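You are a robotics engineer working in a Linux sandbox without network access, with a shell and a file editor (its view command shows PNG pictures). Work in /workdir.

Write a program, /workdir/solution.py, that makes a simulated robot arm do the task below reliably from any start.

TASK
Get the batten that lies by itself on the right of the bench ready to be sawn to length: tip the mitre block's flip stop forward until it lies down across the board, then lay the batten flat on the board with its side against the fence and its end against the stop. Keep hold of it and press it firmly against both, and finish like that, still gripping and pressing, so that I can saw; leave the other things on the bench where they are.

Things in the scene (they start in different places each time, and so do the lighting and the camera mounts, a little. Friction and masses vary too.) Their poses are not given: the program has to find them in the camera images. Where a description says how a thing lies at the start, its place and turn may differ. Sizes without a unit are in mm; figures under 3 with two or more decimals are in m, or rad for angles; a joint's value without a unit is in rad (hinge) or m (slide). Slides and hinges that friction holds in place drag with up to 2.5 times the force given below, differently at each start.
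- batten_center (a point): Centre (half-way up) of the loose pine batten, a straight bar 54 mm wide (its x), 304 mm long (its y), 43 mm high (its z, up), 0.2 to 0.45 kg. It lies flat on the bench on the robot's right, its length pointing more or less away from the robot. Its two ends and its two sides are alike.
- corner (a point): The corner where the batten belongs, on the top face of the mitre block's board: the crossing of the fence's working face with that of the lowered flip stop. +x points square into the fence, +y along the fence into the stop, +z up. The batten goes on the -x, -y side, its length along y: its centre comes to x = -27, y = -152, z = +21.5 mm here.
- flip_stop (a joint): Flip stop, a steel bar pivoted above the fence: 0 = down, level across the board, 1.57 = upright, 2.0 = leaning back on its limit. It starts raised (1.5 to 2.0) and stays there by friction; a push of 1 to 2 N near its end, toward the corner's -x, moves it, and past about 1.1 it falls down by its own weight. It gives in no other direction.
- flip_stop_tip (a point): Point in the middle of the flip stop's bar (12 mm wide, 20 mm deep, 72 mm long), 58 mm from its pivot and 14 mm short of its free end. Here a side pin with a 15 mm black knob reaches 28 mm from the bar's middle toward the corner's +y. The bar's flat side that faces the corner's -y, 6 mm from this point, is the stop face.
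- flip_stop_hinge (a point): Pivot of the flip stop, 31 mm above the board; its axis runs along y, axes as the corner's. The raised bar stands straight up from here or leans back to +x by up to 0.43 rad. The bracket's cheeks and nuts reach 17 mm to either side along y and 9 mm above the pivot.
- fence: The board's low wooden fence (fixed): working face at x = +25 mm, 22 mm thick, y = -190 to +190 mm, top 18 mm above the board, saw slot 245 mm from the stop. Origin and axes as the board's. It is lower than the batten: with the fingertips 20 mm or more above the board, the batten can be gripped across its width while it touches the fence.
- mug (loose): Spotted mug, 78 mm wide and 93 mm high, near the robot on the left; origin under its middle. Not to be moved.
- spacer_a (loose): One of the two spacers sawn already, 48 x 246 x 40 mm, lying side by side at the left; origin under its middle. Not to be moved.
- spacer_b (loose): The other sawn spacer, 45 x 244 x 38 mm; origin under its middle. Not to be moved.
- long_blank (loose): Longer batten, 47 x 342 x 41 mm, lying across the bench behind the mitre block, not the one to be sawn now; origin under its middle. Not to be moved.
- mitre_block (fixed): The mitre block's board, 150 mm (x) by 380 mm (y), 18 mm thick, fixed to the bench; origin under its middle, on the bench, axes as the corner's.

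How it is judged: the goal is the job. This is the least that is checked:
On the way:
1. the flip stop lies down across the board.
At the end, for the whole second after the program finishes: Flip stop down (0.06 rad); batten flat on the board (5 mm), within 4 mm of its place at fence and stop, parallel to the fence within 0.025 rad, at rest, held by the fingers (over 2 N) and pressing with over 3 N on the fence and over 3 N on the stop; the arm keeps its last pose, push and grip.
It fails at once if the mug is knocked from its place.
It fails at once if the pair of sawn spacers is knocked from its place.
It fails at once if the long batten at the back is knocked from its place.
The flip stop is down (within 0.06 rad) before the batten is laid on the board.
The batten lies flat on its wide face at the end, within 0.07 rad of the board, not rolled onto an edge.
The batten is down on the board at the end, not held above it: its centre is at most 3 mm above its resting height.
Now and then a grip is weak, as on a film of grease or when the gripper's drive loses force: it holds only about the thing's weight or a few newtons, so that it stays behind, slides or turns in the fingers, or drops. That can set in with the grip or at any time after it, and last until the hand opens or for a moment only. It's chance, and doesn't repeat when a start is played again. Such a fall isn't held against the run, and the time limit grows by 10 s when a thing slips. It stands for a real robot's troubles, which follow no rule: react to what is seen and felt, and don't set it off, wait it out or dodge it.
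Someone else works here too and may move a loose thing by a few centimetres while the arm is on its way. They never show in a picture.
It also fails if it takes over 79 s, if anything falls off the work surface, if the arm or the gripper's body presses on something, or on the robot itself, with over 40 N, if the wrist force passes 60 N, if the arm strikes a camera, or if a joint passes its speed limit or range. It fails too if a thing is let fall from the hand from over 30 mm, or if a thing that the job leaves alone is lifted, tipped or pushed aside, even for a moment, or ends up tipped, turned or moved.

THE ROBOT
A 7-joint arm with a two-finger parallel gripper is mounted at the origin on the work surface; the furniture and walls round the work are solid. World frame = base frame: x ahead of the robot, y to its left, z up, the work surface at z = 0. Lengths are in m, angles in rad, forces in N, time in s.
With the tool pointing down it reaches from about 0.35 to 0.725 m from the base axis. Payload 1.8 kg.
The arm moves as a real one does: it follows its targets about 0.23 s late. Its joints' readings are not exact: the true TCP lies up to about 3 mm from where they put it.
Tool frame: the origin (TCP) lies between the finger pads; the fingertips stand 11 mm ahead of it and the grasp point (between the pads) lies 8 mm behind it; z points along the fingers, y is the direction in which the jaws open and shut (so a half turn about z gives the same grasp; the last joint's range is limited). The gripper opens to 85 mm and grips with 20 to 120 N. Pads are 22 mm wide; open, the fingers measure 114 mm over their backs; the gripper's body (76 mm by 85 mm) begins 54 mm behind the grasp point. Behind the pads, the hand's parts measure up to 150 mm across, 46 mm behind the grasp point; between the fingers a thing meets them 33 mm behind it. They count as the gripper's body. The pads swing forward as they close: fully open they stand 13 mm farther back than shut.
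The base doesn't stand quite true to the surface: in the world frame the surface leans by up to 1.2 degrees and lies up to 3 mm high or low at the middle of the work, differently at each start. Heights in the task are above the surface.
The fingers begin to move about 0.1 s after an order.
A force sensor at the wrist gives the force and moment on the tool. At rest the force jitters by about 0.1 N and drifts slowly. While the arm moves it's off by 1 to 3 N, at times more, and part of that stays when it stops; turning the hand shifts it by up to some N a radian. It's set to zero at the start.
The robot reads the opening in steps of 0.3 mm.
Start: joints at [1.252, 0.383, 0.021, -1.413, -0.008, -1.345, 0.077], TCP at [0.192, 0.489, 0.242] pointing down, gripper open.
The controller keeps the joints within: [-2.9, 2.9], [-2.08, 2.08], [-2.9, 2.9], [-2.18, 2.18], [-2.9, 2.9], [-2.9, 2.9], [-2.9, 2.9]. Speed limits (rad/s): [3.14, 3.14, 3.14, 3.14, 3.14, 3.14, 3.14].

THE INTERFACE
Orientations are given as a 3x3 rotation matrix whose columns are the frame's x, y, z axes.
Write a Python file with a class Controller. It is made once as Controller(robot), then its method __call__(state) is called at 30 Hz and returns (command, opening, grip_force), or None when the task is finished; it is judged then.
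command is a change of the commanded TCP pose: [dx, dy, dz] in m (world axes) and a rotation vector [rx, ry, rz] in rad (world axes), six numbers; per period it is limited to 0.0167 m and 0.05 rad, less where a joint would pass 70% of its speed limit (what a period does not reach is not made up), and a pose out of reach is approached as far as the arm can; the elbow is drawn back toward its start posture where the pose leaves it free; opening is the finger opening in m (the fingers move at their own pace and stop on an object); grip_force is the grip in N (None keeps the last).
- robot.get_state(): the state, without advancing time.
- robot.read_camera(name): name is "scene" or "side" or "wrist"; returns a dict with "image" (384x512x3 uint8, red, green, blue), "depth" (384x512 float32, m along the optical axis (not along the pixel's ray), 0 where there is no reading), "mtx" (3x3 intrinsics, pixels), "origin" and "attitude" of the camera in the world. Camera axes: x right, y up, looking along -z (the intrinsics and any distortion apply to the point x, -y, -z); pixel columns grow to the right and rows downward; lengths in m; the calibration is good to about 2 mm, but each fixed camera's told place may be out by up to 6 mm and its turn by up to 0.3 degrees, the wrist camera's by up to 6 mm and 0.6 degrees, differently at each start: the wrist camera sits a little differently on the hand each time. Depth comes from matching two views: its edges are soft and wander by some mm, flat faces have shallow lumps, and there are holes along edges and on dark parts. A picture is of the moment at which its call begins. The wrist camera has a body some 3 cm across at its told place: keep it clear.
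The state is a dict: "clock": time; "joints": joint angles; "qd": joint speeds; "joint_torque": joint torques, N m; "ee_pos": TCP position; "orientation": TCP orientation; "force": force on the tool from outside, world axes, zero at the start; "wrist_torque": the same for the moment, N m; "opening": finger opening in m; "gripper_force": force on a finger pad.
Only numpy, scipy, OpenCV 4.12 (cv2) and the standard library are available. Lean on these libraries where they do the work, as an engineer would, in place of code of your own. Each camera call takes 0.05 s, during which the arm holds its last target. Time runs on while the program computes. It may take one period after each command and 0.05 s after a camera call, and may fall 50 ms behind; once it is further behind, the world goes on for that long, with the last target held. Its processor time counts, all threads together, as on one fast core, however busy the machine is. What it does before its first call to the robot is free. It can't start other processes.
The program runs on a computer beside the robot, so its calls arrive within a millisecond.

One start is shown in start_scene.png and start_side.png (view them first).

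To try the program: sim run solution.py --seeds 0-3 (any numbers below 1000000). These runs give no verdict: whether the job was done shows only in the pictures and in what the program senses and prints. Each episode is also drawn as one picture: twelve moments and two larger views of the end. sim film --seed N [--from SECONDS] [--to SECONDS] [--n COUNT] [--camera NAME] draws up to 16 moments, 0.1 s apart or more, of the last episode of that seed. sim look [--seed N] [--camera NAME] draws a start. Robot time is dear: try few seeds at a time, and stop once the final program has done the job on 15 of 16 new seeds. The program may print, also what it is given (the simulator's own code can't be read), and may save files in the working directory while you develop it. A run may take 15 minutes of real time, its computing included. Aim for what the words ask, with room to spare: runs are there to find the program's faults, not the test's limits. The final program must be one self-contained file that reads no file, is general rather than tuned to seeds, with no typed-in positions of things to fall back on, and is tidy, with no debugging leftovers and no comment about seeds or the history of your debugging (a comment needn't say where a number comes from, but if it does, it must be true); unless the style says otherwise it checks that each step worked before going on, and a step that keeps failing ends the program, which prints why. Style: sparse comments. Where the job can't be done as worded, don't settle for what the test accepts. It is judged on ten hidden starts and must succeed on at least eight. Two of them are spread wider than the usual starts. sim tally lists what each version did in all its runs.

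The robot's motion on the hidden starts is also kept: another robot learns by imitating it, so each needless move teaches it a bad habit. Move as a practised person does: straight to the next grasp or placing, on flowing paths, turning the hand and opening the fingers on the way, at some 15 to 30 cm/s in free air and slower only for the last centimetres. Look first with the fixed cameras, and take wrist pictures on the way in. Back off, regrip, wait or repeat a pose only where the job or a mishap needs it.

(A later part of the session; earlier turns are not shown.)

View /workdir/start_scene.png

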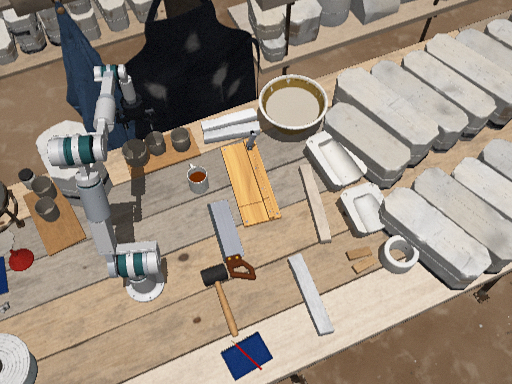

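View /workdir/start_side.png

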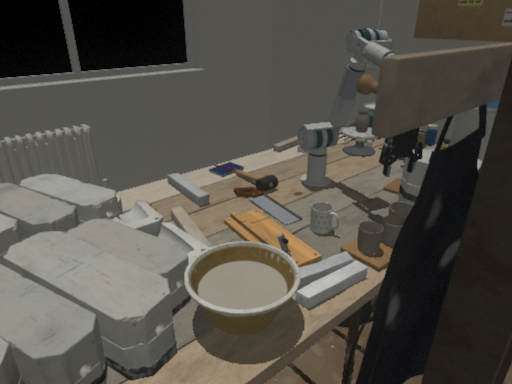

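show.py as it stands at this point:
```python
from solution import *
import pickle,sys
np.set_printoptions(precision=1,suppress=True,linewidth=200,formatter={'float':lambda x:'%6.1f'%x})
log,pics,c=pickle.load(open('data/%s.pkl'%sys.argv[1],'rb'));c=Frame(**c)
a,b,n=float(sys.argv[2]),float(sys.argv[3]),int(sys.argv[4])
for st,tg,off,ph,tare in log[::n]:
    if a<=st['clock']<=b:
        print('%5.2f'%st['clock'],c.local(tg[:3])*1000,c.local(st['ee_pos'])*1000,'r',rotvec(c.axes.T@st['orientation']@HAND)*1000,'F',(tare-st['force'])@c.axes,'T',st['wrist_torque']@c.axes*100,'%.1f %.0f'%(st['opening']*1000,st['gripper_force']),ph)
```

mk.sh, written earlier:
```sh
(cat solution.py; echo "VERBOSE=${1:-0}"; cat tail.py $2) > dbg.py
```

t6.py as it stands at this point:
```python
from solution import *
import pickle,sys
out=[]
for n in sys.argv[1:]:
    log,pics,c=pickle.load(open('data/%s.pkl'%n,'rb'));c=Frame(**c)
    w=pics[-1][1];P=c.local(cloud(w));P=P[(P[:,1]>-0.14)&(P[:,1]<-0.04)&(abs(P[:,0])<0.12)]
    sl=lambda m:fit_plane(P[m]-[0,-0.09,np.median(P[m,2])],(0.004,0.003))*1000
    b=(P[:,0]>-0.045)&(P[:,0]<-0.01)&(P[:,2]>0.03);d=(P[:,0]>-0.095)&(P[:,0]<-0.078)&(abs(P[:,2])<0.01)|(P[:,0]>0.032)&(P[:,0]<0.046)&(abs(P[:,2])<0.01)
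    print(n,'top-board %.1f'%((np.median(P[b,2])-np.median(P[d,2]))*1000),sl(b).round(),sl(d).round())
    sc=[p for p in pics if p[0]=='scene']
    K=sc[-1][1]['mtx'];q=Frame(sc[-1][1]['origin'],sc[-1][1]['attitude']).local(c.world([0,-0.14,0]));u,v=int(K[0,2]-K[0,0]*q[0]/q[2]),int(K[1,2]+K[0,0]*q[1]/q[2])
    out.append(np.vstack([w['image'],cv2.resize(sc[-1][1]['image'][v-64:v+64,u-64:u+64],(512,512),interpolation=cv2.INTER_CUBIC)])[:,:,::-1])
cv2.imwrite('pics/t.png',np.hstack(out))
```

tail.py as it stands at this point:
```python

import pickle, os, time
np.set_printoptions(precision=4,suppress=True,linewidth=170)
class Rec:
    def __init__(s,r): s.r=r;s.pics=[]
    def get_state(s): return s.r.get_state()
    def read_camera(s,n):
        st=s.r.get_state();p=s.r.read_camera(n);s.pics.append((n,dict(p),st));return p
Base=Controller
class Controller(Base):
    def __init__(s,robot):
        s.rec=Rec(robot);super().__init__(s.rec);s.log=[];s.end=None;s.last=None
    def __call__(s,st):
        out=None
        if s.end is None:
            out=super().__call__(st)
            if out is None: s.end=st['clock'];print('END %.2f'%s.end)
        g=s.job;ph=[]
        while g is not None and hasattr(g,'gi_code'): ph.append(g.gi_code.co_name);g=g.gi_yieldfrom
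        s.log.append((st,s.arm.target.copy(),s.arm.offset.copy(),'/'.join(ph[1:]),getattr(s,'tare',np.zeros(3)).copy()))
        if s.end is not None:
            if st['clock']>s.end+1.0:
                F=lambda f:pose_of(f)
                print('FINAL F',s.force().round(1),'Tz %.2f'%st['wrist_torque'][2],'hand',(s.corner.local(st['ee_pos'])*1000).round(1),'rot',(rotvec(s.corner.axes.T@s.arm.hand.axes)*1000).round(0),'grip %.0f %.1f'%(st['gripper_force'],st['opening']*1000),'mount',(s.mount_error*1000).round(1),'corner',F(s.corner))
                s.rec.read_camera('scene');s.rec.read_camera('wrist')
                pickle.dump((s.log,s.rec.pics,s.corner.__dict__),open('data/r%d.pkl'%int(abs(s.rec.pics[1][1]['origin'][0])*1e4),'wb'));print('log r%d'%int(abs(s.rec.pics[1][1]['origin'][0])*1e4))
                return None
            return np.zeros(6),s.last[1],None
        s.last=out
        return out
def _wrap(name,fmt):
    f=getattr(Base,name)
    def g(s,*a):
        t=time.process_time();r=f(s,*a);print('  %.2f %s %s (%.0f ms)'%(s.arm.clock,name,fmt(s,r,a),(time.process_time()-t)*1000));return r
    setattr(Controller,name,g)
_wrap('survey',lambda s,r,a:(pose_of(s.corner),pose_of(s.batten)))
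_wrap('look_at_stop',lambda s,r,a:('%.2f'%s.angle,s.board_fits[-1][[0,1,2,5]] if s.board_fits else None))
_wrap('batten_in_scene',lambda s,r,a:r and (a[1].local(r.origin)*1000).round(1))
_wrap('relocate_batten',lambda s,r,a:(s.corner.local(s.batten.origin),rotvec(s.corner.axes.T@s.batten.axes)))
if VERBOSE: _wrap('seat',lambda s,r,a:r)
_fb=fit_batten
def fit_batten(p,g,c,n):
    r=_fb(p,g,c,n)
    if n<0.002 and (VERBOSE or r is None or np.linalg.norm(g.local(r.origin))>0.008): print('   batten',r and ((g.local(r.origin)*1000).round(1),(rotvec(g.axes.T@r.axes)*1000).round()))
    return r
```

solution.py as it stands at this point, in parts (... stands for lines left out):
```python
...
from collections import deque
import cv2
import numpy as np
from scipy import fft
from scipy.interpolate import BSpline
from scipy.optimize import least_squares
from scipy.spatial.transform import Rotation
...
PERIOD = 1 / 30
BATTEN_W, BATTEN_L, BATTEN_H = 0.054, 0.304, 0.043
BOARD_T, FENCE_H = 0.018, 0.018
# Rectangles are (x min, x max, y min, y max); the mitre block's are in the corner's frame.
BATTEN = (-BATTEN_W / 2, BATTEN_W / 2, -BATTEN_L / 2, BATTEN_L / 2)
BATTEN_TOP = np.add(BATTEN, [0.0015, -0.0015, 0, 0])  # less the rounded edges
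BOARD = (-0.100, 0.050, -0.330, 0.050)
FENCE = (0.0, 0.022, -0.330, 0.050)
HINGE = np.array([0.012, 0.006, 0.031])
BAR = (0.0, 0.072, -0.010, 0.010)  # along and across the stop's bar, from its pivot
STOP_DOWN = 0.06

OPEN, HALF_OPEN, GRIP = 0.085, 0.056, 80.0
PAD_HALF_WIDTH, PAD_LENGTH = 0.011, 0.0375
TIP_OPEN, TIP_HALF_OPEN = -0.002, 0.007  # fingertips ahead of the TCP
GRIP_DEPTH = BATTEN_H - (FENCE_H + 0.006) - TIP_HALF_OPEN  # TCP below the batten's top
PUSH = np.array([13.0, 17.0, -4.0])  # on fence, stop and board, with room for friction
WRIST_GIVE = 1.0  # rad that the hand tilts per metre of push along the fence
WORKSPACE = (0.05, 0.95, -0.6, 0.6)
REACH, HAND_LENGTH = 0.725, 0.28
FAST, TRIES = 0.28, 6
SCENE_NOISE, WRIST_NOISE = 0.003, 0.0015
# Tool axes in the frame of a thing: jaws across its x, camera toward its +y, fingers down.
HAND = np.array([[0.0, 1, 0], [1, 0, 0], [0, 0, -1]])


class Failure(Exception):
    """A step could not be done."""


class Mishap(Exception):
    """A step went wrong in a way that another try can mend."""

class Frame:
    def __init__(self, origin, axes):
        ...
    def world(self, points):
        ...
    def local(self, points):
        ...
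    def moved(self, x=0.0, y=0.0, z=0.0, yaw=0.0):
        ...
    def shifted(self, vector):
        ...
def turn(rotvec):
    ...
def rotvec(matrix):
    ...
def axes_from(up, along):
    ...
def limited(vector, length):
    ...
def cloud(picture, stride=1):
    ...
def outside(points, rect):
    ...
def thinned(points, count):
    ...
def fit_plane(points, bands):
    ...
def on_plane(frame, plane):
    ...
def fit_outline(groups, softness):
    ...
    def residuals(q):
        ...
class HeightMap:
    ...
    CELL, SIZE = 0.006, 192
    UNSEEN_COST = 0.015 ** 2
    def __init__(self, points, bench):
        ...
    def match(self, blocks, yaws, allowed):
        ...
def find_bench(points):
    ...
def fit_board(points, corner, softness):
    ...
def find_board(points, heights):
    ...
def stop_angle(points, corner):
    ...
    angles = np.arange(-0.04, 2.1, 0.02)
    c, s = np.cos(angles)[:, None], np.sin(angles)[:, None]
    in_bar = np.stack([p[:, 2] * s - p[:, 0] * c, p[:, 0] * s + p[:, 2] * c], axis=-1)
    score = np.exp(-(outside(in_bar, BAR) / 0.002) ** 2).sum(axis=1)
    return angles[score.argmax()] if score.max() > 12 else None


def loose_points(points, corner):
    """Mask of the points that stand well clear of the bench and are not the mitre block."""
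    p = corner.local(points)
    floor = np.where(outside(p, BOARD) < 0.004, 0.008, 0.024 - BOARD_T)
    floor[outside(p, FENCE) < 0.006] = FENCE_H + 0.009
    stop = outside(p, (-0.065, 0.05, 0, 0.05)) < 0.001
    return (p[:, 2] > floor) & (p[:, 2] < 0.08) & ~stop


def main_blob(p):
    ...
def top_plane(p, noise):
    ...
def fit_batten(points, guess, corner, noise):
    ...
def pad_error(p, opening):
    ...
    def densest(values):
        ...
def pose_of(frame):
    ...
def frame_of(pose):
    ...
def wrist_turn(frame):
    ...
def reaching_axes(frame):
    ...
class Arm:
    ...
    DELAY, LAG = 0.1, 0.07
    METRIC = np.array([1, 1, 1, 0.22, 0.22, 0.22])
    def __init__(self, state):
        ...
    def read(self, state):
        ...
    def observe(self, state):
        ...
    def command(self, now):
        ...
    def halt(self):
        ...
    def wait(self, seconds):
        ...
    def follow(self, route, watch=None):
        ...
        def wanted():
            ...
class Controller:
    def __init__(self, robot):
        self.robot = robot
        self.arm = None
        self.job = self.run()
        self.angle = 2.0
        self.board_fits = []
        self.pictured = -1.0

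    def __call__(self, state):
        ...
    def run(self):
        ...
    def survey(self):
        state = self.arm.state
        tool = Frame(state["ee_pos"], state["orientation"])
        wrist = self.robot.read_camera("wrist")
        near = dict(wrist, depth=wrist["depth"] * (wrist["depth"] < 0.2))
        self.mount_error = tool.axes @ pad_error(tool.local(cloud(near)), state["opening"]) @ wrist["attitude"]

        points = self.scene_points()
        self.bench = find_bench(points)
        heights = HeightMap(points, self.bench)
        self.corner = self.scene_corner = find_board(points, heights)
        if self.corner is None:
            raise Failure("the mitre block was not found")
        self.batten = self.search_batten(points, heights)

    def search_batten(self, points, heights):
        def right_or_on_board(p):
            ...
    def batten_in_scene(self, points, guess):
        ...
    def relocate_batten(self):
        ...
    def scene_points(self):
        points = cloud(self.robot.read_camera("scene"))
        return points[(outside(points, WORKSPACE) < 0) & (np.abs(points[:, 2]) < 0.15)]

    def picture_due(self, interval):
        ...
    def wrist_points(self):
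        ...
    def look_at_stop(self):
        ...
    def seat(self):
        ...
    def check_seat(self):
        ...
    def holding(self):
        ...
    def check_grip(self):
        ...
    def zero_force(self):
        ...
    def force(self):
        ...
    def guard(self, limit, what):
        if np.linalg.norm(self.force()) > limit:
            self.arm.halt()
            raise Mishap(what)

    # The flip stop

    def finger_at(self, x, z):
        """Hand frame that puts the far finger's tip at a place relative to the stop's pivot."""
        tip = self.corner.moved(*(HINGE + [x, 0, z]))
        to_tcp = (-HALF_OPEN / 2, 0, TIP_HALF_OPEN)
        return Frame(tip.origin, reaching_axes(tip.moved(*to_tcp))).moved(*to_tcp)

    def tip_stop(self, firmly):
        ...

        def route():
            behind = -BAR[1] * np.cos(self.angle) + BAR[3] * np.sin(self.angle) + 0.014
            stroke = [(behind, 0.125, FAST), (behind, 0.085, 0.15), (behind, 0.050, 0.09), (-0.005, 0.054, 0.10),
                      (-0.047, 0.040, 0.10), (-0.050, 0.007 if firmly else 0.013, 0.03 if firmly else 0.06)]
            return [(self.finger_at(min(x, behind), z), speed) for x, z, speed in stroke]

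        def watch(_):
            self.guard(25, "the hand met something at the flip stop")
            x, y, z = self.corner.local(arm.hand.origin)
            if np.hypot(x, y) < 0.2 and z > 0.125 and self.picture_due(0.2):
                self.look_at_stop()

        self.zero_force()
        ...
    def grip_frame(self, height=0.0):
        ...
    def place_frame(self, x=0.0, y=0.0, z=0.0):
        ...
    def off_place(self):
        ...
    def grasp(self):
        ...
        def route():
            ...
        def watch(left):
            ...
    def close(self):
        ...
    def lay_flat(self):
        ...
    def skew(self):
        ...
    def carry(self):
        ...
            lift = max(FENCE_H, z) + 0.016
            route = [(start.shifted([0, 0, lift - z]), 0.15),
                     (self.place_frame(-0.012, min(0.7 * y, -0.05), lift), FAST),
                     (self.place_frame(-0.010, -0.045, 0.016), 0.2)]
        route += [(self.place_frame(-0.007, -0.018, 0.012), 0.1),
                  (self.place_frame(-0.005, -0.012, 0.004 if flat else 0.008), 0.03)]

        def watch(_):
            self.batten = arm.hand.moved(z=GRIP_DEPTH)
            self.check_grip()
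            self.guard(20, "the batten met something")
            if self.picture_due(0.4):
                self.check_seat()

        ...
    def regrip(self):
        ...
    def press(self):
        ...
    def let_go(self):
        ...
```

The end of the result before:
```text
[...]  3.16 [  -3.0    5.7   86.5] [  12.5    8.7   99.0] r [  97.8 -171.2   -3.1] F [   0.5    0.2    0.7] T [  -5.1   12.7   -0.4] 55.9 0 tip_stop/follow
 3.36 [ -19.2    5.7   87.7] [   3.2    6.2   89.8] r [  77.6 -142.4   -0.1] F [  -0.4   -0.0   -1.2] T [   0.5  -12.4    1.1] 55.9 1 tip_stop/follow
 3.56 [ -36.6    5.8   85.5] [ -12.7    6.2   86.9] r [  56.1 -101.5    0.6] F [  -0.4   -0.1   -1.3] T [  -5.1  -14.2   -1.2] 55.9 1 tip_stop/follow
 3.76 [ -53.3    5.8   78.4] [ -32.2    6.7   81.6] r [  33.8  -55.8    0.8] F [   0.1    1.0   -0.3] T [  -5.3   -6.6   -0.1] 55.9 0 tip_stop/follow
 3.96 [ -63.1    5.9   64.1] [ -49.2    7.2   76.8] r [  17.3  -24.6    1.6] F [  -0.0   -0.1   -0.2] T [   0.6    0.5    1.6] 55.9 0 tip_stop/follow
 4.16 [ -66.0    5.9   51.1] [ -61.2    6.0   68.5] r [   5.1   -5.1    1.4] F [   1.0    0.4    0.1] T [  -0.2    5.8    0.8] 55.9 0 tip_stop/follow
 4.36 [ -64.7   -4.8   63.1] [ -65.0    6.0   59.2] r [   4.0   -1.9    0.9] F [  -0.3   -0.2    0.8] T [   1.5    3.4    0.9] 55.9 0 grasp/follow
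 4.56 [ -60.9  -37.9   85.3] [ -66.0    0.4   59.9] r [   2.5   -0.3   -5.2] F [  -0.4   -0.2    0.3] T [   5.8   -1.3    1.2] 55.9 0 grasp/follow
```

```bash
cd /workdir; cat > t9.py <<'E'
from solution import *
import pickle,glob
np.set_printoptions(precision=0,suppress=True,linewidth=200)
out=[]
for f in sorted(glob.glob('data/r*')):
    log,pics,c=pickle.load(open(f,'rb'));c=Frame(**c)
    P=c.local(cloud(pics[-1][1]));r=[]
    for lo,hi,xr in((0.038,0.05,(-0.02,0.01)),(0.014,0.022,(0.008,0.03)),(-0.004,0.004,(0.035,0.06))):
        Q=P[(P[:,2]>lo)&(P[:,2]<hi)&(P[:,0]>xr[0])&(P[:,0]<xr[1])];ys=np.arange(-0.125,-0.045,0.004)
        try: r.append(-np.polyfit(ys,[np.sort(Q[abs(Q[:,1]-y)<0.002,0])[-3] for y in ys],1)[0]*1000)
        except Exception: r.append(np.nan)
    print(f,np.array(r))
    P=c.local(cloud(pics[1][1]))*1000;P=P[(abs(P[:,0])<240)&(abs(P[:,1])<240)&(P[:,2]<250)];P=P[np.argsort(P[:,2])]
    im=np.zeros((400,400,3),np.uint8);col=cv2.applyColorMap(np.clip(P[:,2]/160*255+20,0,255).astype(np.uint8)[:,None],cv2.COLORMAP_TURBO)[:,0]
    for p,k in zip(P,col): cv2.circle(im,(int(200+p[0]),int(200-p[1])),2,k.tolist(),-1)
    cv2.rectangle(im,(200-135,200-44),(200+95,200+32),(255,255,255));cv2.putText(im,f[5:],(5,390),0,0.6,(255,255,255));out.append(im)
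cv2.imwrite('pics/t.png',np.vstack([np.hstack(out[i*4:i*4+4]) for i in range(3)]))
E
python3 t9.py
```

View /workdir/pics/t.png

```text
data/r1014.pkl [6. 3. 4.]
data/r1170.pkl [ 6. -3.  1.]
data/r1208.pkl [nan nan nan]
data/r1255.pkl [ 0.  2. -4.]
data/r1285.pkl [34.  1. -1.]
data/r1355.pkl [ 0.  4. -5.]
data/r1483.pkl [ 4. -6. -8.]
data/r1604.pkl [-1. -5. -6.]
data/r1712.pkl [-3. -5. -6.]
data/r1734.pkl [-2. -3. -8.]
data/r976.pkl [ 2.  1. -1.]
data/r977.pkl [ 5. -5. -5.]
```

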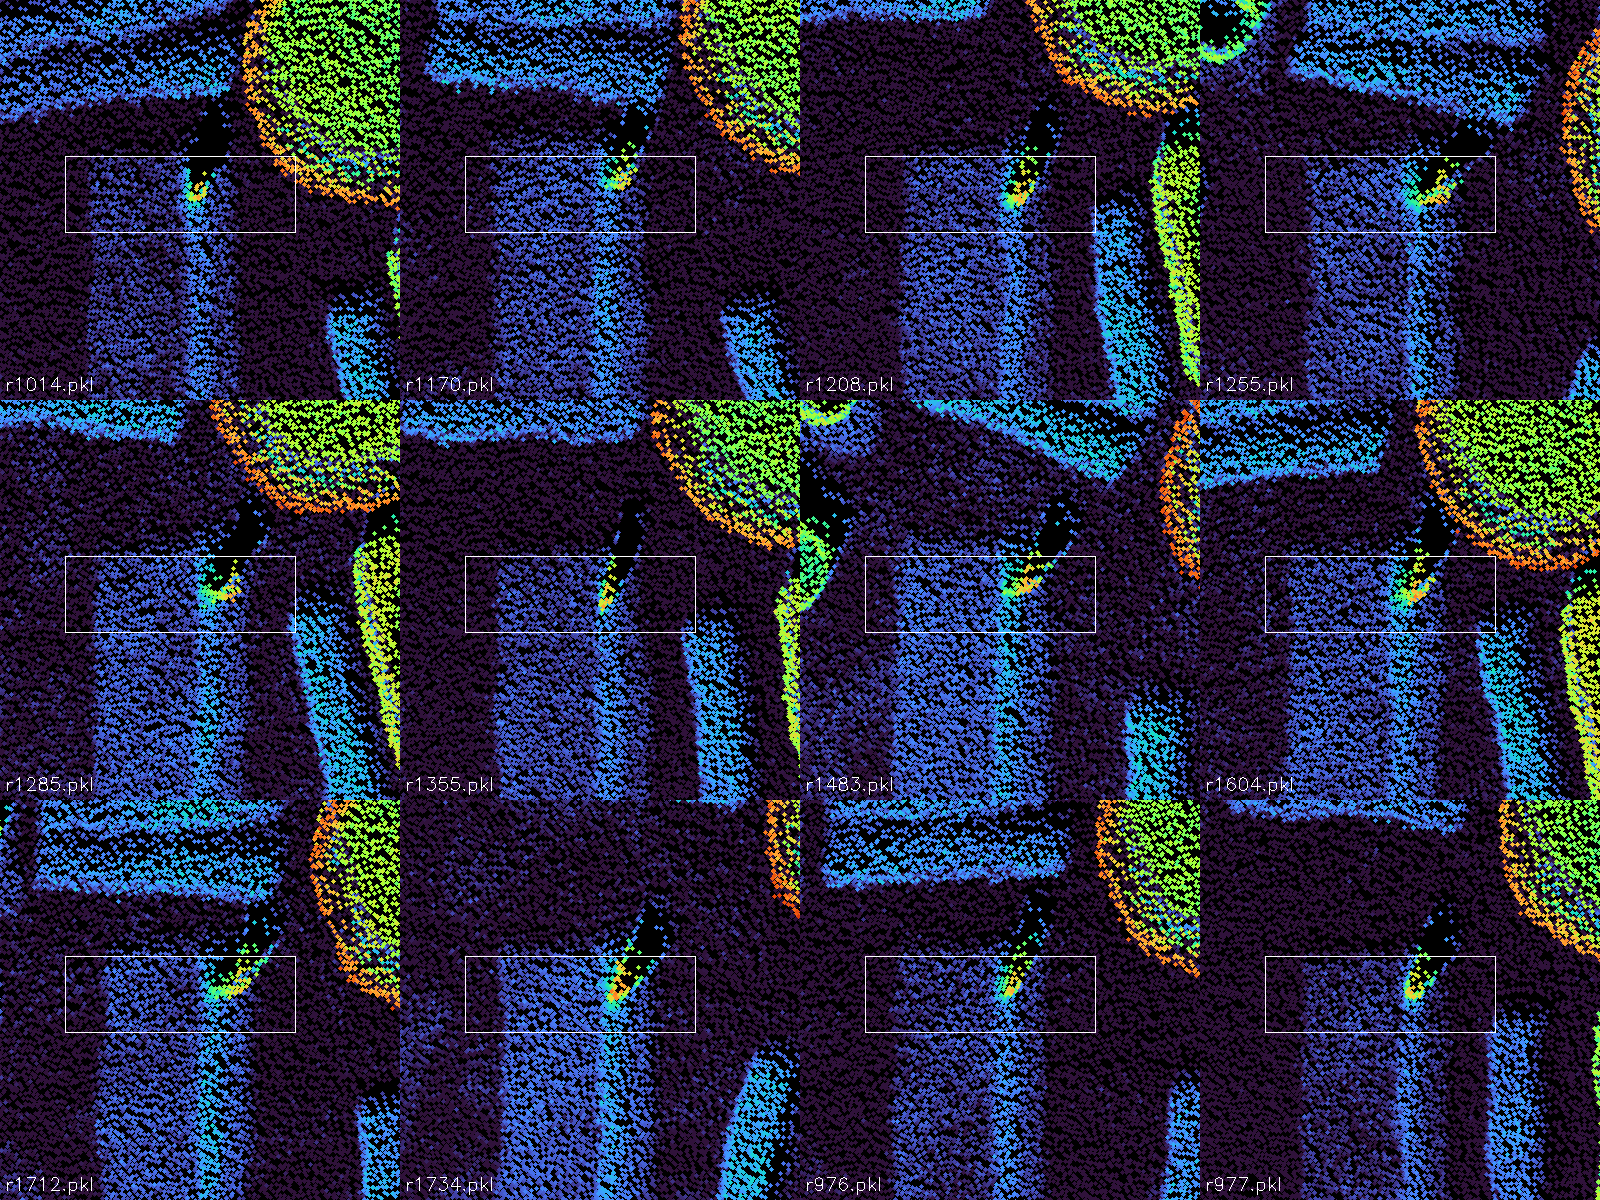

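```bash
cd /workdir; python3 - <<'E'
s=open('solution.py').read()
a=s.index("    def finger_at");b=s.index("        def watch(_):\n            self.guard(25")
s=s[:a]+'''    def finger_at(self, x, z, swerve):
        """Hand frame that puts the far finger's tip at a place relative to the stop's pivot."""
        tip = Frame(self.corner.world(HINGE + [x, 0, z]), self.corner.axes @ turn([swerve, 0, 0]))
        to_tcp = (-HALF_OPEN / 2, 0, TIP_HALF_OPEN)
        return Frame(tip.origin, reaching_axes(tip.moved(*to_tcp))).moved(*to_tcp)

    def choose_swerve(self, points):
        """The least sideways tilt that keeps the hand clear of tall things behind the stop."""
        p = self.corner.local(points)
        points = points[(p[:, 2] > 0.06) & (outside(p, BOARD) > 0.01) & (np.hypot(p[:, 0], p[:, 1]) < 0.2)]
        for swerve in np.arange(0, 0.51, 0.1):
            p = self.finger_at(behind_bar(STOP_BACK), HOOK_HEIGHT, swerve).local(points)
            gap = np.min([np.maximum(outside(p, rect), bottom - p[:, 2]) for rect, bottom in HAND_PARTS], axis=0)
            if np.sum(gap < 0.015) < 3:
                break
        return swerve

    def tip_stop(self, firmly):
        """Hook a finger behind the bar and draw it forward and down."""
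        arm = self.arm

        def route():
            behind = behind_bar(self.angle)
            last_z, last_speed = (0.007, 0.03) if firmly else (0.013, 0.06)
            # x and z from the pivot, share of the swerve, speed
            stroke = [(behind, 0.125, 0.6, FAST), (behind, 0.085, 1, 0.15), (behind, HOOK_HEIGHT, 1, 0.09),
                      (-0.005, 0.054, 0.6, 0.10), (-0.047, 0.040, 0.2, 0.10), (-0.050, last_z, 0, last_speed)]
            return [(self.finger_at(min(x, behind), z, share * self.swerve), speed)
                    for x, z, share, speed in stroke]

'''+s[b:]
s=s.replace('''def loose_points''','''def behind_bar(angle):
    """How far behind the pivot a finger comes down clear of the stop's bar."""
    return -BAR[1] * np.cos(angle) + BAR[3] * np.sin(angle) + 0.012


def loose_points''')
s=s.replace("STOP_DOWN = 0.06\n","STOP_DOWN, STOP_BACK = 0.06, 2.0\nHOOK_HEIGHT = 0.048  # of the fingertip over the pivot as it takes the bar\n").replace("self.angle = 2.0","self.angle = STOP_BACK")
s=s.replace('''[0, 0, -1]])
''','''[0, 0, -1]])
# Outline and height over the TCP of the knuckles and of the gripper's body, in those axes.
HAND_PARTS = (((-0.072, 0.072, -0.02, 0.02), 0.03), ((-0.043, 0.043, -0.038, 0.038), 0.06))
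''')
s=s.replace('''        self.batten = self.search_batten(points, heights)

''','''        self.batten = self.search_batten(points, heights)
        self.swerve = self.choose_swerve(points)

''',1)
s=s.replace("(np.abs(points[:, 2]) < 0.15)","(np.abs(points[:, 2]) < 0.25)")
open('solution.py','w').write(s)
E
sed -i "s/_wrap('survey',lambda s,r,a:(pose_of(s.corner),pose_of(s.batten)))/_wrap('survey',lambda s,r,a:(pose_of(s.corner)[[0,1,5]],pose_of(s.batten)[[0,1,5]],float(s.swerve)))/" tail.py
cat > t10.py <<'E'
from solution import *
import pickle,glob
for f in sorted(glob.glob('data/r*')):
    log,pics,c=pickle.load(open(f,'rb'));C=Controller(None);P=cloud(pics[1][1]);P=P[(outside(P, WORKSPACE) < 0) & (np.abs(P[:, 2]) < 0.25)]
    H=HeightMap(P,find_bench(P));C.corner=find_board(P,H)
    y=-0.14;m=H.match([(np.subtract(BOARD, [0, 0, y, y]), BOARD_T),(np.subtract(FENCE, [0, 0, y, y]), 0.036)],np.arange(-1.5,1.51,0.1),lambda p:p[...,0]>-9)[0]
    print(f,C.choose_swerve(P),m)
E
python3 t10.py
sh mk.sh 0; sed -i 's/behind = behind_bar(self.angle)/behind = behind_bar(2.0)/' dbg.py; sim run dbg.py --seeds 11; python3 show.py r1014 2 4.6 4|cut -c1-190; sim film --seed 11 --from 2.2 --to 4.4 --n 8 --camera side
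```

```text
data/r1014.pkl 0.5 0.007810928
data/r1170.pkl 0.0 0.008311224
data/r1208.pkl 0.0 0.009101483
data/r1255.pkl 0.0 0.009126852
data/r1285.pkl 0.0 0.008321128
data/r1355.pkl 0.0 0.0075554284
data/r1483.pkl 0.0 0.008600366
data/r1604.pkl 0.1 0.00891039
data/r1712.pkl 0.0 0.009617269
data/r1734.pkl 0.0 0.008683298
data/r976.pkl 0.0 0.008782855
data/r977.pkl 0.0 0.008341919
seed 11: ran (22.6 s, 0.2 s of it while the program computed)
  peaks (forces smoothed over 0.04 s; joint_speed as a share of its limit): {'wrist_N': 28.61, 'joint_speed': 0.31}
  printed:
      0.00 survey (array([ 0.5951,  0.355 , -0.1863]), array([ 0.5612, -0.1858,  0.1477]), 0.5) (225 ms)
      1.38 look_at_stop ('1.58', array([ 0.6046,  0.357 ,  0.0182, -0.1848])) (32 ms)
      1.59 look_at_stop ('1.58', array([ 0.6048,  0.3571,  0.0178, -0.1838])) (23 ms)
      1.81 look_at_stop ('1.58', array([ 0.6047,  0.3569,  0.0172, -0.19  ])) (23 ms)
      2.02 look_at_stop ('1.58', array([ 0.6047,  0.3574,  0.0166, -0.1925])) (22 ms)
      2.24 look_at_stop ('1.56', array([ 0.6042,  0.3579,  0.0162, -0.1785])) (30 ms)
    At 2.7 s the hand met something at the flip stop.
      3.89 batten_in_scene [8.5 0.2 5.1] (16 ms)
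      3.89 relocate_batten (array([ 0.0652, -0.5388,  0.0278]), array([-0.  ,  0.  ,  0.32])) (220 ms)
      4.04 look_at_stop ('1.48', array([ 0.604 ,  0.3577,  0.0159, -0.1876])) (32 ms)
      4.26 look_at_stop ('1.48', array([ 0.6043,  0.3574,  0.0156, -0.1932])) (28 ms)
      4.47 look_at_stop ('1.48', array([ 0.6042,  0.3578,  0.0159, -0.1879])) (32 ms)
    At 4.9 s the hand met something at the flip stop.
      6.03 batten_in_scene [-0.6 -1.3 -1.1] (20 ms)
      6.03 relocate_batten (array([ 0.0669, -0.5402,  0.0275]), array([-0.    , -0.    ,  0.3332])) (48 ms)
      6.11 look_at_stop ('1.38', array([ 0.6044,  0.3579,  0.0158, -0.1891])) (26 ms)
      6.33 look_at_stop ('1.38', array([ 0.6041,  0.3574,  0.0155, -0.185 ])) (25 ms)
      6.54 look_at_stop ('1.40', array([ 0.6042,  0.3579,  0.0158, -0.1886])) (27 ms)
    At 7.1 s the hand met something at the flip stop.
      8.32 batten_in_scene [ 1.2 -0.3 -0.9] (20 ms)
      8.32 relocate_batten (array([ 0.0685, -0.5401,  0.0271]), array([-0.    ,  0.    ,  0.3339])) (44 ms)
      8.41 look_at_stop ('0.00', array([ 0.6046,  0.3581,  0.0159, -0.1845])) (31 ms)
      8.62 look_at_stop ('0.00', array([ 0.6043,  0.3574,  0.0159, -0.1905])) (26 ms)
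      8.84 look_at_stop ('-0.02', array([ 0.6042,  0.358 ,  0.0161, -0.1795])) (23 ms)
       batten None
       batten None
      14.72 batten_in_scene [3.4 4.9 2. ] (12 ms)
    The batten is held in the corner, pushed with 13 N toward the fence and 17 N toward the stop.
    END 20.12
    FINAL F [12.7 16.4 -4.2] Tz -0.04 hand [ -28.5 -150.2   31.5] rot [-2. -5. -6.] grip 89 52.5 mount [ 1.7 -4.2 -1.7] corner [ 0.6043  0.3576  0.0159 -0.0056 -0.0076 -0.1878]
    log r1014
seed 11 drawn, picture: /workdir/pics/film_17_11.png
1 run
 2.11 [  35.5    2.6  136.3] [ -10.8    5.7  159.5] r [ 326.3   -9.3  -14.0] F [  -1.0    0.5   -0.2] T [ -19.2   -3.6   -1.2] 55.9 0 tip_stop/follow
 2.24 [  35.5    2.3  116.8] [  16.4    1.2  149.4] r [ 371.7  -17.0   -0.7] F [   1.0    1.7    0.9] T [ -26.4    6.8    4.5] 55.9 0 tip_stop/follow
 2.42 [  32.3    2.3   94.6] [  38.8   -5.8  129.0] r [ 445.7  -29.2    2.8] F [  -1.2    2.7   -0.8] T [ -31.3   -2.6   -2.0] 55.9 0 tip_stop/follow
 2.56 [  23.0    2.5   89.6] [  40.8   -6.1  110.8] r [ 473.2  -26.8    3.3] F [  -0.8    1.8    0.9] T [ -30.7    0.8    0.1] 55.9 0 tip_stop/follow
 2.69 [  42.3   -5.6  107.9] [  42.6   -5.8  107.9] r [ 480.9  -34.1  -14.9] F [   0.1   13.0  -25.3] T [  26.6   76.9   30.4] 55.9 14 let_go/wait
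 2.83 [  42.3   -5.6  107.9] [  44.2   -6.1  108.3] r [ 480.5  -39.4  -19.4] F [  -1.5   10.3  -21.9] T [  30.7   44.0   12.8] 55.9 12 let_go/wait
 2.96 [  42.3   -5.6  107.9] [  44.5   -6.5  108.3] r [ 485.9  -35.2  -26.1] F [  -0.2    7.8  -17.2] T [  29.7   48.9   16.6] 55.9 9 let_go/wait
 3.09 [  42.3   -5.6  107.9] [  44.7   -6.3  107.9] r [ 485.9  -35.5  -24.4] F [  -1.9    4.8  -10.9] T [  24.4   16.5   -0.9] 59.7 5 let_go/wait
 3.23 [  42.3   -5.6  107.9] [  40.4   -3.8  104.4] r [ 481.7  -27.7  -14.2] F [  -0.2    2.0    1.4] T [ -30.0    3.6    1.6] 77.9 0 let_go/wait
 3.36 [  42.3   -4.0  115.5] [  38.2   -0.8  103.6] r [ 486.3  -22.0  -11.3] F [  -0.3    1.0    1.5] T [ -29.8    1.9    0.6] 85.1 0 let_go/follow
 3.49 [  42.5    7.6  131.4] [  35.8   -0.6  103.4] r [ 483.4  -14.8   -9.9] F [  -0.6    2.4    1.7] T [ -36.9    2.2   -0.1] 85.1 0 let_go/follow
 3.62 [  42.6   22.4  144.2] [  35.6    6.8  112.4] r [ 485.7  -12.6   -9.9] F [  -1.0    1.8    1.2] T [ -32.3    0.8    0.7] 85.1 0 let_go/follow
 3.76 [  42.6   29.7  149.7] [  36.6   18.9  127.7] r [ 489.1  -17.0   -8.0] F [  -0.3    1.2    0.9] T [ -29.1    1.3    1.1] 85.1 0 let_go/wait
 3.89 [  42.5   29.3  150.0] [  36.9   29.7  141.0] r [ 491.2  -22.7   -4.8] F [   0.0    0.0    0.0] T [ -26.9   -0.2    1.2] 85.1 0 tip_stop/follow
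 4.19 [  36.9    8.8  154.4] [  36.0   36.0  149.7] r [ 484.7  -22.5   -2.1] F [   1.1    0.2    0.8] T [ -27.2    2.4    1.2] 75.1 0 tip_stop/follow
 4.38 [  35.4    2.6  125.7] [  38.2   17.9  149.4] r [ 424.6  -19.6   -2.4] F [   0.8    1.6    0.1] T [ -34.6    7.5    3.8] 55.9 0 tip_stop/follow
 4.56 [  35.0    2.4  100.3] [  34.1   13.6  133.3] r [ 458.9   -9.5   10.9] F [   1.6    0.5    0.4] T [ -26.0    3.5    1.6] 55.9 0 tip_stop/follow
picture: /workdir/pics/part_1_11.png
```

```bash
cd /workdir; python3 - <<'E'
s=open('solution.py').read()
s=s.replace("STOP_DOWN, STOP_BACK = 0.06, 2.0\nHOOK_HEIGHT = 0.048","STOP_DOWN = 0.06\nSTOP_UNSEEN = 1.85  # jaws set for this angle straddle the bar at any raised angle\nHOOK_HEIGHT = 0.047")
s=s.replace("self.angle = STOP_BACK","self.angle = STOP_UNSEEN\n        self.swerve = 0.0")
s=s.replace("np.sin(angle) + 0.012","np.sin(angle) + 0.014")
s=s.replace('''        self.swerve = self.choose_swerve(points)
''','''        p = self.corner.local(points)
        self.tall_things = p[(p[:, 2] > 0.06) & (outside(p, BOARD) > 0.01) & (np.hypot(p[:, 0], p[:, 1]) < 0.2)]
''')
a=s.index("    def choose_swerve");b=s.index("            gap = np.min")
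s=s[:a]+'''    def needed_swerve(self):
        """The least sideways tilt that keeps the hand clear of tall things behind the stop."""
        points = self.corner.world(self.tall_things)
        for swerve in np.arange(0, 0.51, 0.1):
            p = self.finger_at(behind_bar(self.angle), HOOK_HEIGHT, swerve).local(points)
'''+s[b:]
s=s.replace("np.sum(gap < 0.015)","np.sum(gap < 0.012)")
s=s.replace('''        tip = Frame(self.corner.world(HINGE + [x, 0, z]), ''','''        sag = 0.01 * swerve
        tip = Frame(self.corner.world(HINGE + [x, sag, z]), ''')
s=s.replace("(behind, 0.085, 1, 0.15), (behind, HOOK_HEIGHT, 1, 0.09)","(behind, 0.070, 1, 0.13), (behind, HOOK_HEIGHT, 1, 0.07)").replace("(behind, 0.125, 0.6, FAST)","(behind, 0.130, 0.7, FAST)")
s=s.replace('''self.picture_due(0.2):
                self.look_at_stop()
''','''self.picture_due(0.2):
                self.look_at_stop()
                self.swerve = max(self.swerve, self.needed_swerve())
''').replace('self.guard(25, "the hand','self.guard(18, "the hand')
open('solution.py','w').write(s)
E
sed -i "s/,float(s.swerve)))/))/; s/'mount',/'swerve %.1f'%s.swerve,'mount',/" tail.py
sh mk.sh 0; sed -i 's/max(self.swerve, self.needed_swerve())/0.5/' dbg.py; sim run dbg.py --seeds 6; python3 show.py r1712 1.2 4.8 3|cut -c1-190; sim film --seed 6 --from 2.2 --to 4.4 --n 8 --camera wrist
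```

```text
seed 6: ran (16.03 s, 0.27 s of it while the program computed)
  peaks (forces smoothed over 0.04 s; joint_speed as a share of its limit): {'wrist_N': 28.26, 'joint_speed': 0.3}
  printed:
      0.00 survey (array([ 0.5706,  0.3515, -0.0631]), array([ 0.465 , -0.1764,  0.0378])) (339 ms)
      1.50 look_at_stop ('2.02', array([ 0.566 ,  0.346 ,  0.0215, -0.0436])) (33 ms)
      1.72 look_at_stop ('2.02', array([ 0.5661,  0.3458,  0.0217, -0.045 ])) (28 ms)
      1.93 look_at_stop ('2.02', array([ 0.566 ,  0.3454,  0.0218, -0.048 ])) (20 ms)
      2.15 look_at_stop ('2.02', array([ 0.5663,  0.3452,  0.0219, -0.0383])) (20 ms)
      2.37 look_at_stop ('2.06', array([ 0.5659,  0.3447,  0.022 , -0.0481])) (32 ms)
      2.58 look_at_stop ('2.02', array([ 0.5661,  0.3452,  0.0219, -0.0569])) (21 ms)
      5.17 look_at_stop ('0.00', array([ 0.5655,  0.3459,  0.0219, -0.0425])) (30 ms)
       batten None
       batten (array([ -5.6, -12.6,  -1.3]), array([-0.,  0., 42.]))
      7.92 batten_in_scene [ 0.5  3.5 -1.6] (20 ms)
    The batten is held in the corner, pushed with 15 N toward the fence and 16 N toward the stop.
    END 13.62
    FINAL F [14.5 16.3 -3.5] Tz -0.03 hand [ -28.  -148.9   29.4] rot [-1. -6. -9.] grip 89 52.5 swerve 0.5 mount [ 2.1 -1.6  5.6] corner [ 0.566   0.3454  0.0219  0.0063  0.0122 -0.045 ]
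    log r1712
seed 6 drawn, picture: /workdir/pics/film_18_6.png
1 run
 1.27 [-174.1   69.0  188.4] [-238.4   87.8  198.5] r [  -2.1   -9.2 -213.9] F [  -0.1    0.5   -0.8] T [   1.4    1.8   -2.4] 55.9 0 tip_stop/follow
 1.37 [-148.3   61.9  184.9] [-211.7   80.1  195.2] r [  -2.0   -9.9 -195.4] F [  -0.2    0.4    0.1] T [  -0.6   -1.8   -1.4] 55.9 0 tip_stop/follow
 1.47 [-122.8   54.8  181.2] [-186.5   73.2  191.7] r [  -1.0   -7.1 -177.3] F [   0.5   -0.6   -0.2] T [   1.5    0.5   -1.6] 55.9 0 tip_stop/follow
 1.62 [-102.4   48.9  177.9] [-149.0   62.0  186.3] r [  -0.9   -7.6 -153.4] F [   1.0    0.6   -0.5] T [  -0.2   -3.4   -0.6] 55.9 0 tip_stop/follow
 1.72 [ -87.4   44.5  175.3] [-128.4   54.3  183.3] r [   5.1   -6.4 -139.8] F [   0.9    0.0    0.2] T [  -2.8   -2.4   -0.7] 55.9 0 tip_stop/follow
 1.87 [ -63.3   37.6  171.0] [-103.9   46.0  179.1] r [  32.9   -2.2 -121.1] F [   0.6    0.0   -0.6] T [  -3.2   -1.6   -1.7] 55.9 0 tip_stop/follow
 2.02 [ -36.2   29.7  165.6] [ -84.0   42.5  174.2] r [  78.1    9.1  -95.6] F [   1.3   -2.1    0.2] T [   5.1    6.1    0.4] 55.9 0 tip_stop/follow
 2.12 [ -16.9   24.0  161.2] [ -67.1   36.9  171.6] r [ 107.0    6.5  -80.8] F [   1.5   -0.7   -0.5] T [  -4.7    1.5   -0.8] 55.9 0 tip_stop/follow
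 2.27 [  13.5   15.1  152.7] [ -38.8   27.9  165.3] r [ 164.1    5.4  -58.7] F [   0.2   -0.3   -0.2] T [ -15.7   -4.2   -1.4] 55.9 0 tip_stop/follow
 2.37 [  33.7    9.2  144.0] [ -21.2   24.7  161.1] r [ 214.4    7.8  -41.6] F [   1.8   -1.6   -0.6] T [ -10.4   -0.5    0.4] 55.9 0 tip_stop/follow
 2.52 [  39.9    7.7  118.7] [  10.3   12.3  151.1] r [ 286.6    0.8  -17.2] F [  -0.6    0.4   -2.6] T [ -17.5   -3.7   -0.3] 55.9 0 tip_stop/follow
 2.67 [  39.2    7.6   98.4] [  34.8    2.8  134.7] r [ 375.8   -7.4   -9.6] F [   0.4   -1.9   -1.7] T [ -16.6   -3.2    1.3] 55.9 0 tip_stop/follow
 2.77 [  35.7    7.5   89.9] [  44.2   -4.9  121.6] r [ 410.6  -15.9   -6.1] F [   0.0    0.5   -1.4] T [ -33.9   -7.6   -4.0] 55.9 0 tip_stop/follow
 2.87 [  29.2    7.4   87.5] [  44.1   -2.5  108.5] r [ 446.5  -11.8   -4.0] F [   1.3   -0.5   -1.4] T [ -28.7   -4.4    0.3] 55.9 0 tip_stop/follow
 2.97 [  22.7    7.4   87.0] [  42.2   -2.1   98.7] r [ 457.3  -12.2   -5.1] F [   0.3    0.9   -1.0] T [ -37.6   -7.9   -1.2] 55.9 0 tip_stop/follow
 3.07 [  16.2    7.3   87.1] [  35.1    4.1   92.6] r [ 466.6   -4.1   -9.0] F [   0.4   -0.9   -2.0] T [ -28.1   -3.5   -0.6] 55.9 0 tip_stop/follow
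 3.17 [   9.6    7.2   87.8] [  26.1    9.4   86.7] r [ 460.5    5.8   -9.1] F [   0.7   -0.8   -1.4] T [ -32.7   -5.9    0.2] 55.9 0 tip_stop/follow
 3.27 [   2.8    7.1   88.5] [  21.7   11.9   86.3] r [ 445.2   -0.6  -15.4] F [  -2.1    0.9   -3.3] T [ -37.6  -55.5  -25.0] 55.9 1 tip_stop/follow
 3.37 [  -4.2    7.1   89.0] [  15.6   12.2   88.2] r [ 428.7   -4.5   -6.1] F [  -1.2    0.4   -4.3] T [ -33.7  -45.3  -20.5] 55.9 1 tip_stop/follow
 3.47 [ -11.3    7.0   89.2] [   5.6   14.2   88.2] r [ 409.3    3.3   -6.7] F [  -0.6    0.2   -3.2] T [ -29.3  -28.5  -10.2] 55.9 1 tip_stop/follow
 3.57 [ -18.5    6.9   89.0] [  -3.4   15.1   88.2] r [ 385.0    7.4   -5.5] F [   0.1    0.5   -2.2] T [ -26.5  -22.0   -6.5] 55.9 1 tip_stop/follow
 3.67 [ -25.7    6.8   88.3] [ -10.6   15.2   89.0] r [ 359.8    7.0   -4.1] F [   0.2   -0.6   -2.7] T [  -8.5  -30.5   -8.6] 55.9 1 tip_stop/follow
 3.77 [ -32.9    6.7   87.2] [ -18.6   15.5   88.9] r [ 331.7    8.3   -2.0] F [   0.2   -0.5   -3.2] T [  -6.9  -24.8   -4.8] 55.9 1 tip_stop/follow
 3.87 [ -39.8    6.6   85.5] [ -27.1   15.7   87.7] r [ 301.2   10.7    1.7] F [   0.1   -0.7   -0.3] T [ -17.3  -16.2   -4.2] 55.9 0 tip_stop/follow
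 3.97 [ -46.4    6.6   83.0] [ -34.5   15.2   86.3] r [ 269.5   10.7    2.1] F [   0.1   -1.6   -0.9] T [ -12.0  -14.5   -2.2] 55.9 0 tip_stop/follow
 4.07 [ -52.2    6.5   79.5] [ -41.7   14.8   85.1] r [ 238.1   10.8    1.1] F [   0.5   -0.4   -1.2] T [ -15.0  -15.8   -2.8] 55.9 0 tip_stop/follow
 4.17 [ -56.8    6.4   75.0] [ -48.2   12.2   83.0] r [ 204.2   13.6   -2.7] F [   1.2   -0.7   -0.8] T [  -9.6   -4.2   -1.4] 55.9 0 tip_stop/follow
 4.27 [ -60.4    6.3   69.8] [ -50.9    9.3   81.8] r [ 170.2    5.4   -4.1] F [   0.5   -0.9   -1.6] T [  -8.0   -6.4   -1.3] 55.9 0 tip_stop/follow
 4.37 [ -62.9    6.2   64.4] [ -54.1    7.9   79.5] r [ 138.8    0.4   -5.3] F [   0.3   -1.5   -1.2] T [  -1.4   -6.2    0.1] 55.9 0 tip_stop/follow
 4.47 [ -64.6    6.1   59.0] [ -57.9    6.6   73.6] r [ 106.0    0.7   -5.4] F [   1.0   -0.4   -1.0] T [  -2.3    0.4   -0.7] 55.9 0 tip_stop/follow
 4.57 [ -65.6    6.1   53.8] [ -61.4    4.9   66.6] r [  73.9    2.4   -5.3] F [   0.8   -0.5   -1.2] T [  -1.5   -1.1   -0.8] 55.9 0 tip_stop/follow
 4.67 [ -66.0    5.6   51.6] [ -63.8    4.0   60.2] r [  46.0    3.4   -5.0] F [   0.0    0.0    0.0] T [  -3.1    2.0   -2.1] 55.9 0 grasp/follow
 4.77 [ -66.1    1.2   57.1] [ -64.4    4.2   55.8] r [  24.9    1.5   -4.2] F [  -0.4    0.0    0.7] T [  -2.7    1.2   -2.9] 55.9 0 grasp/follow
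picture: /workdir/pics/part_2_6.png
```

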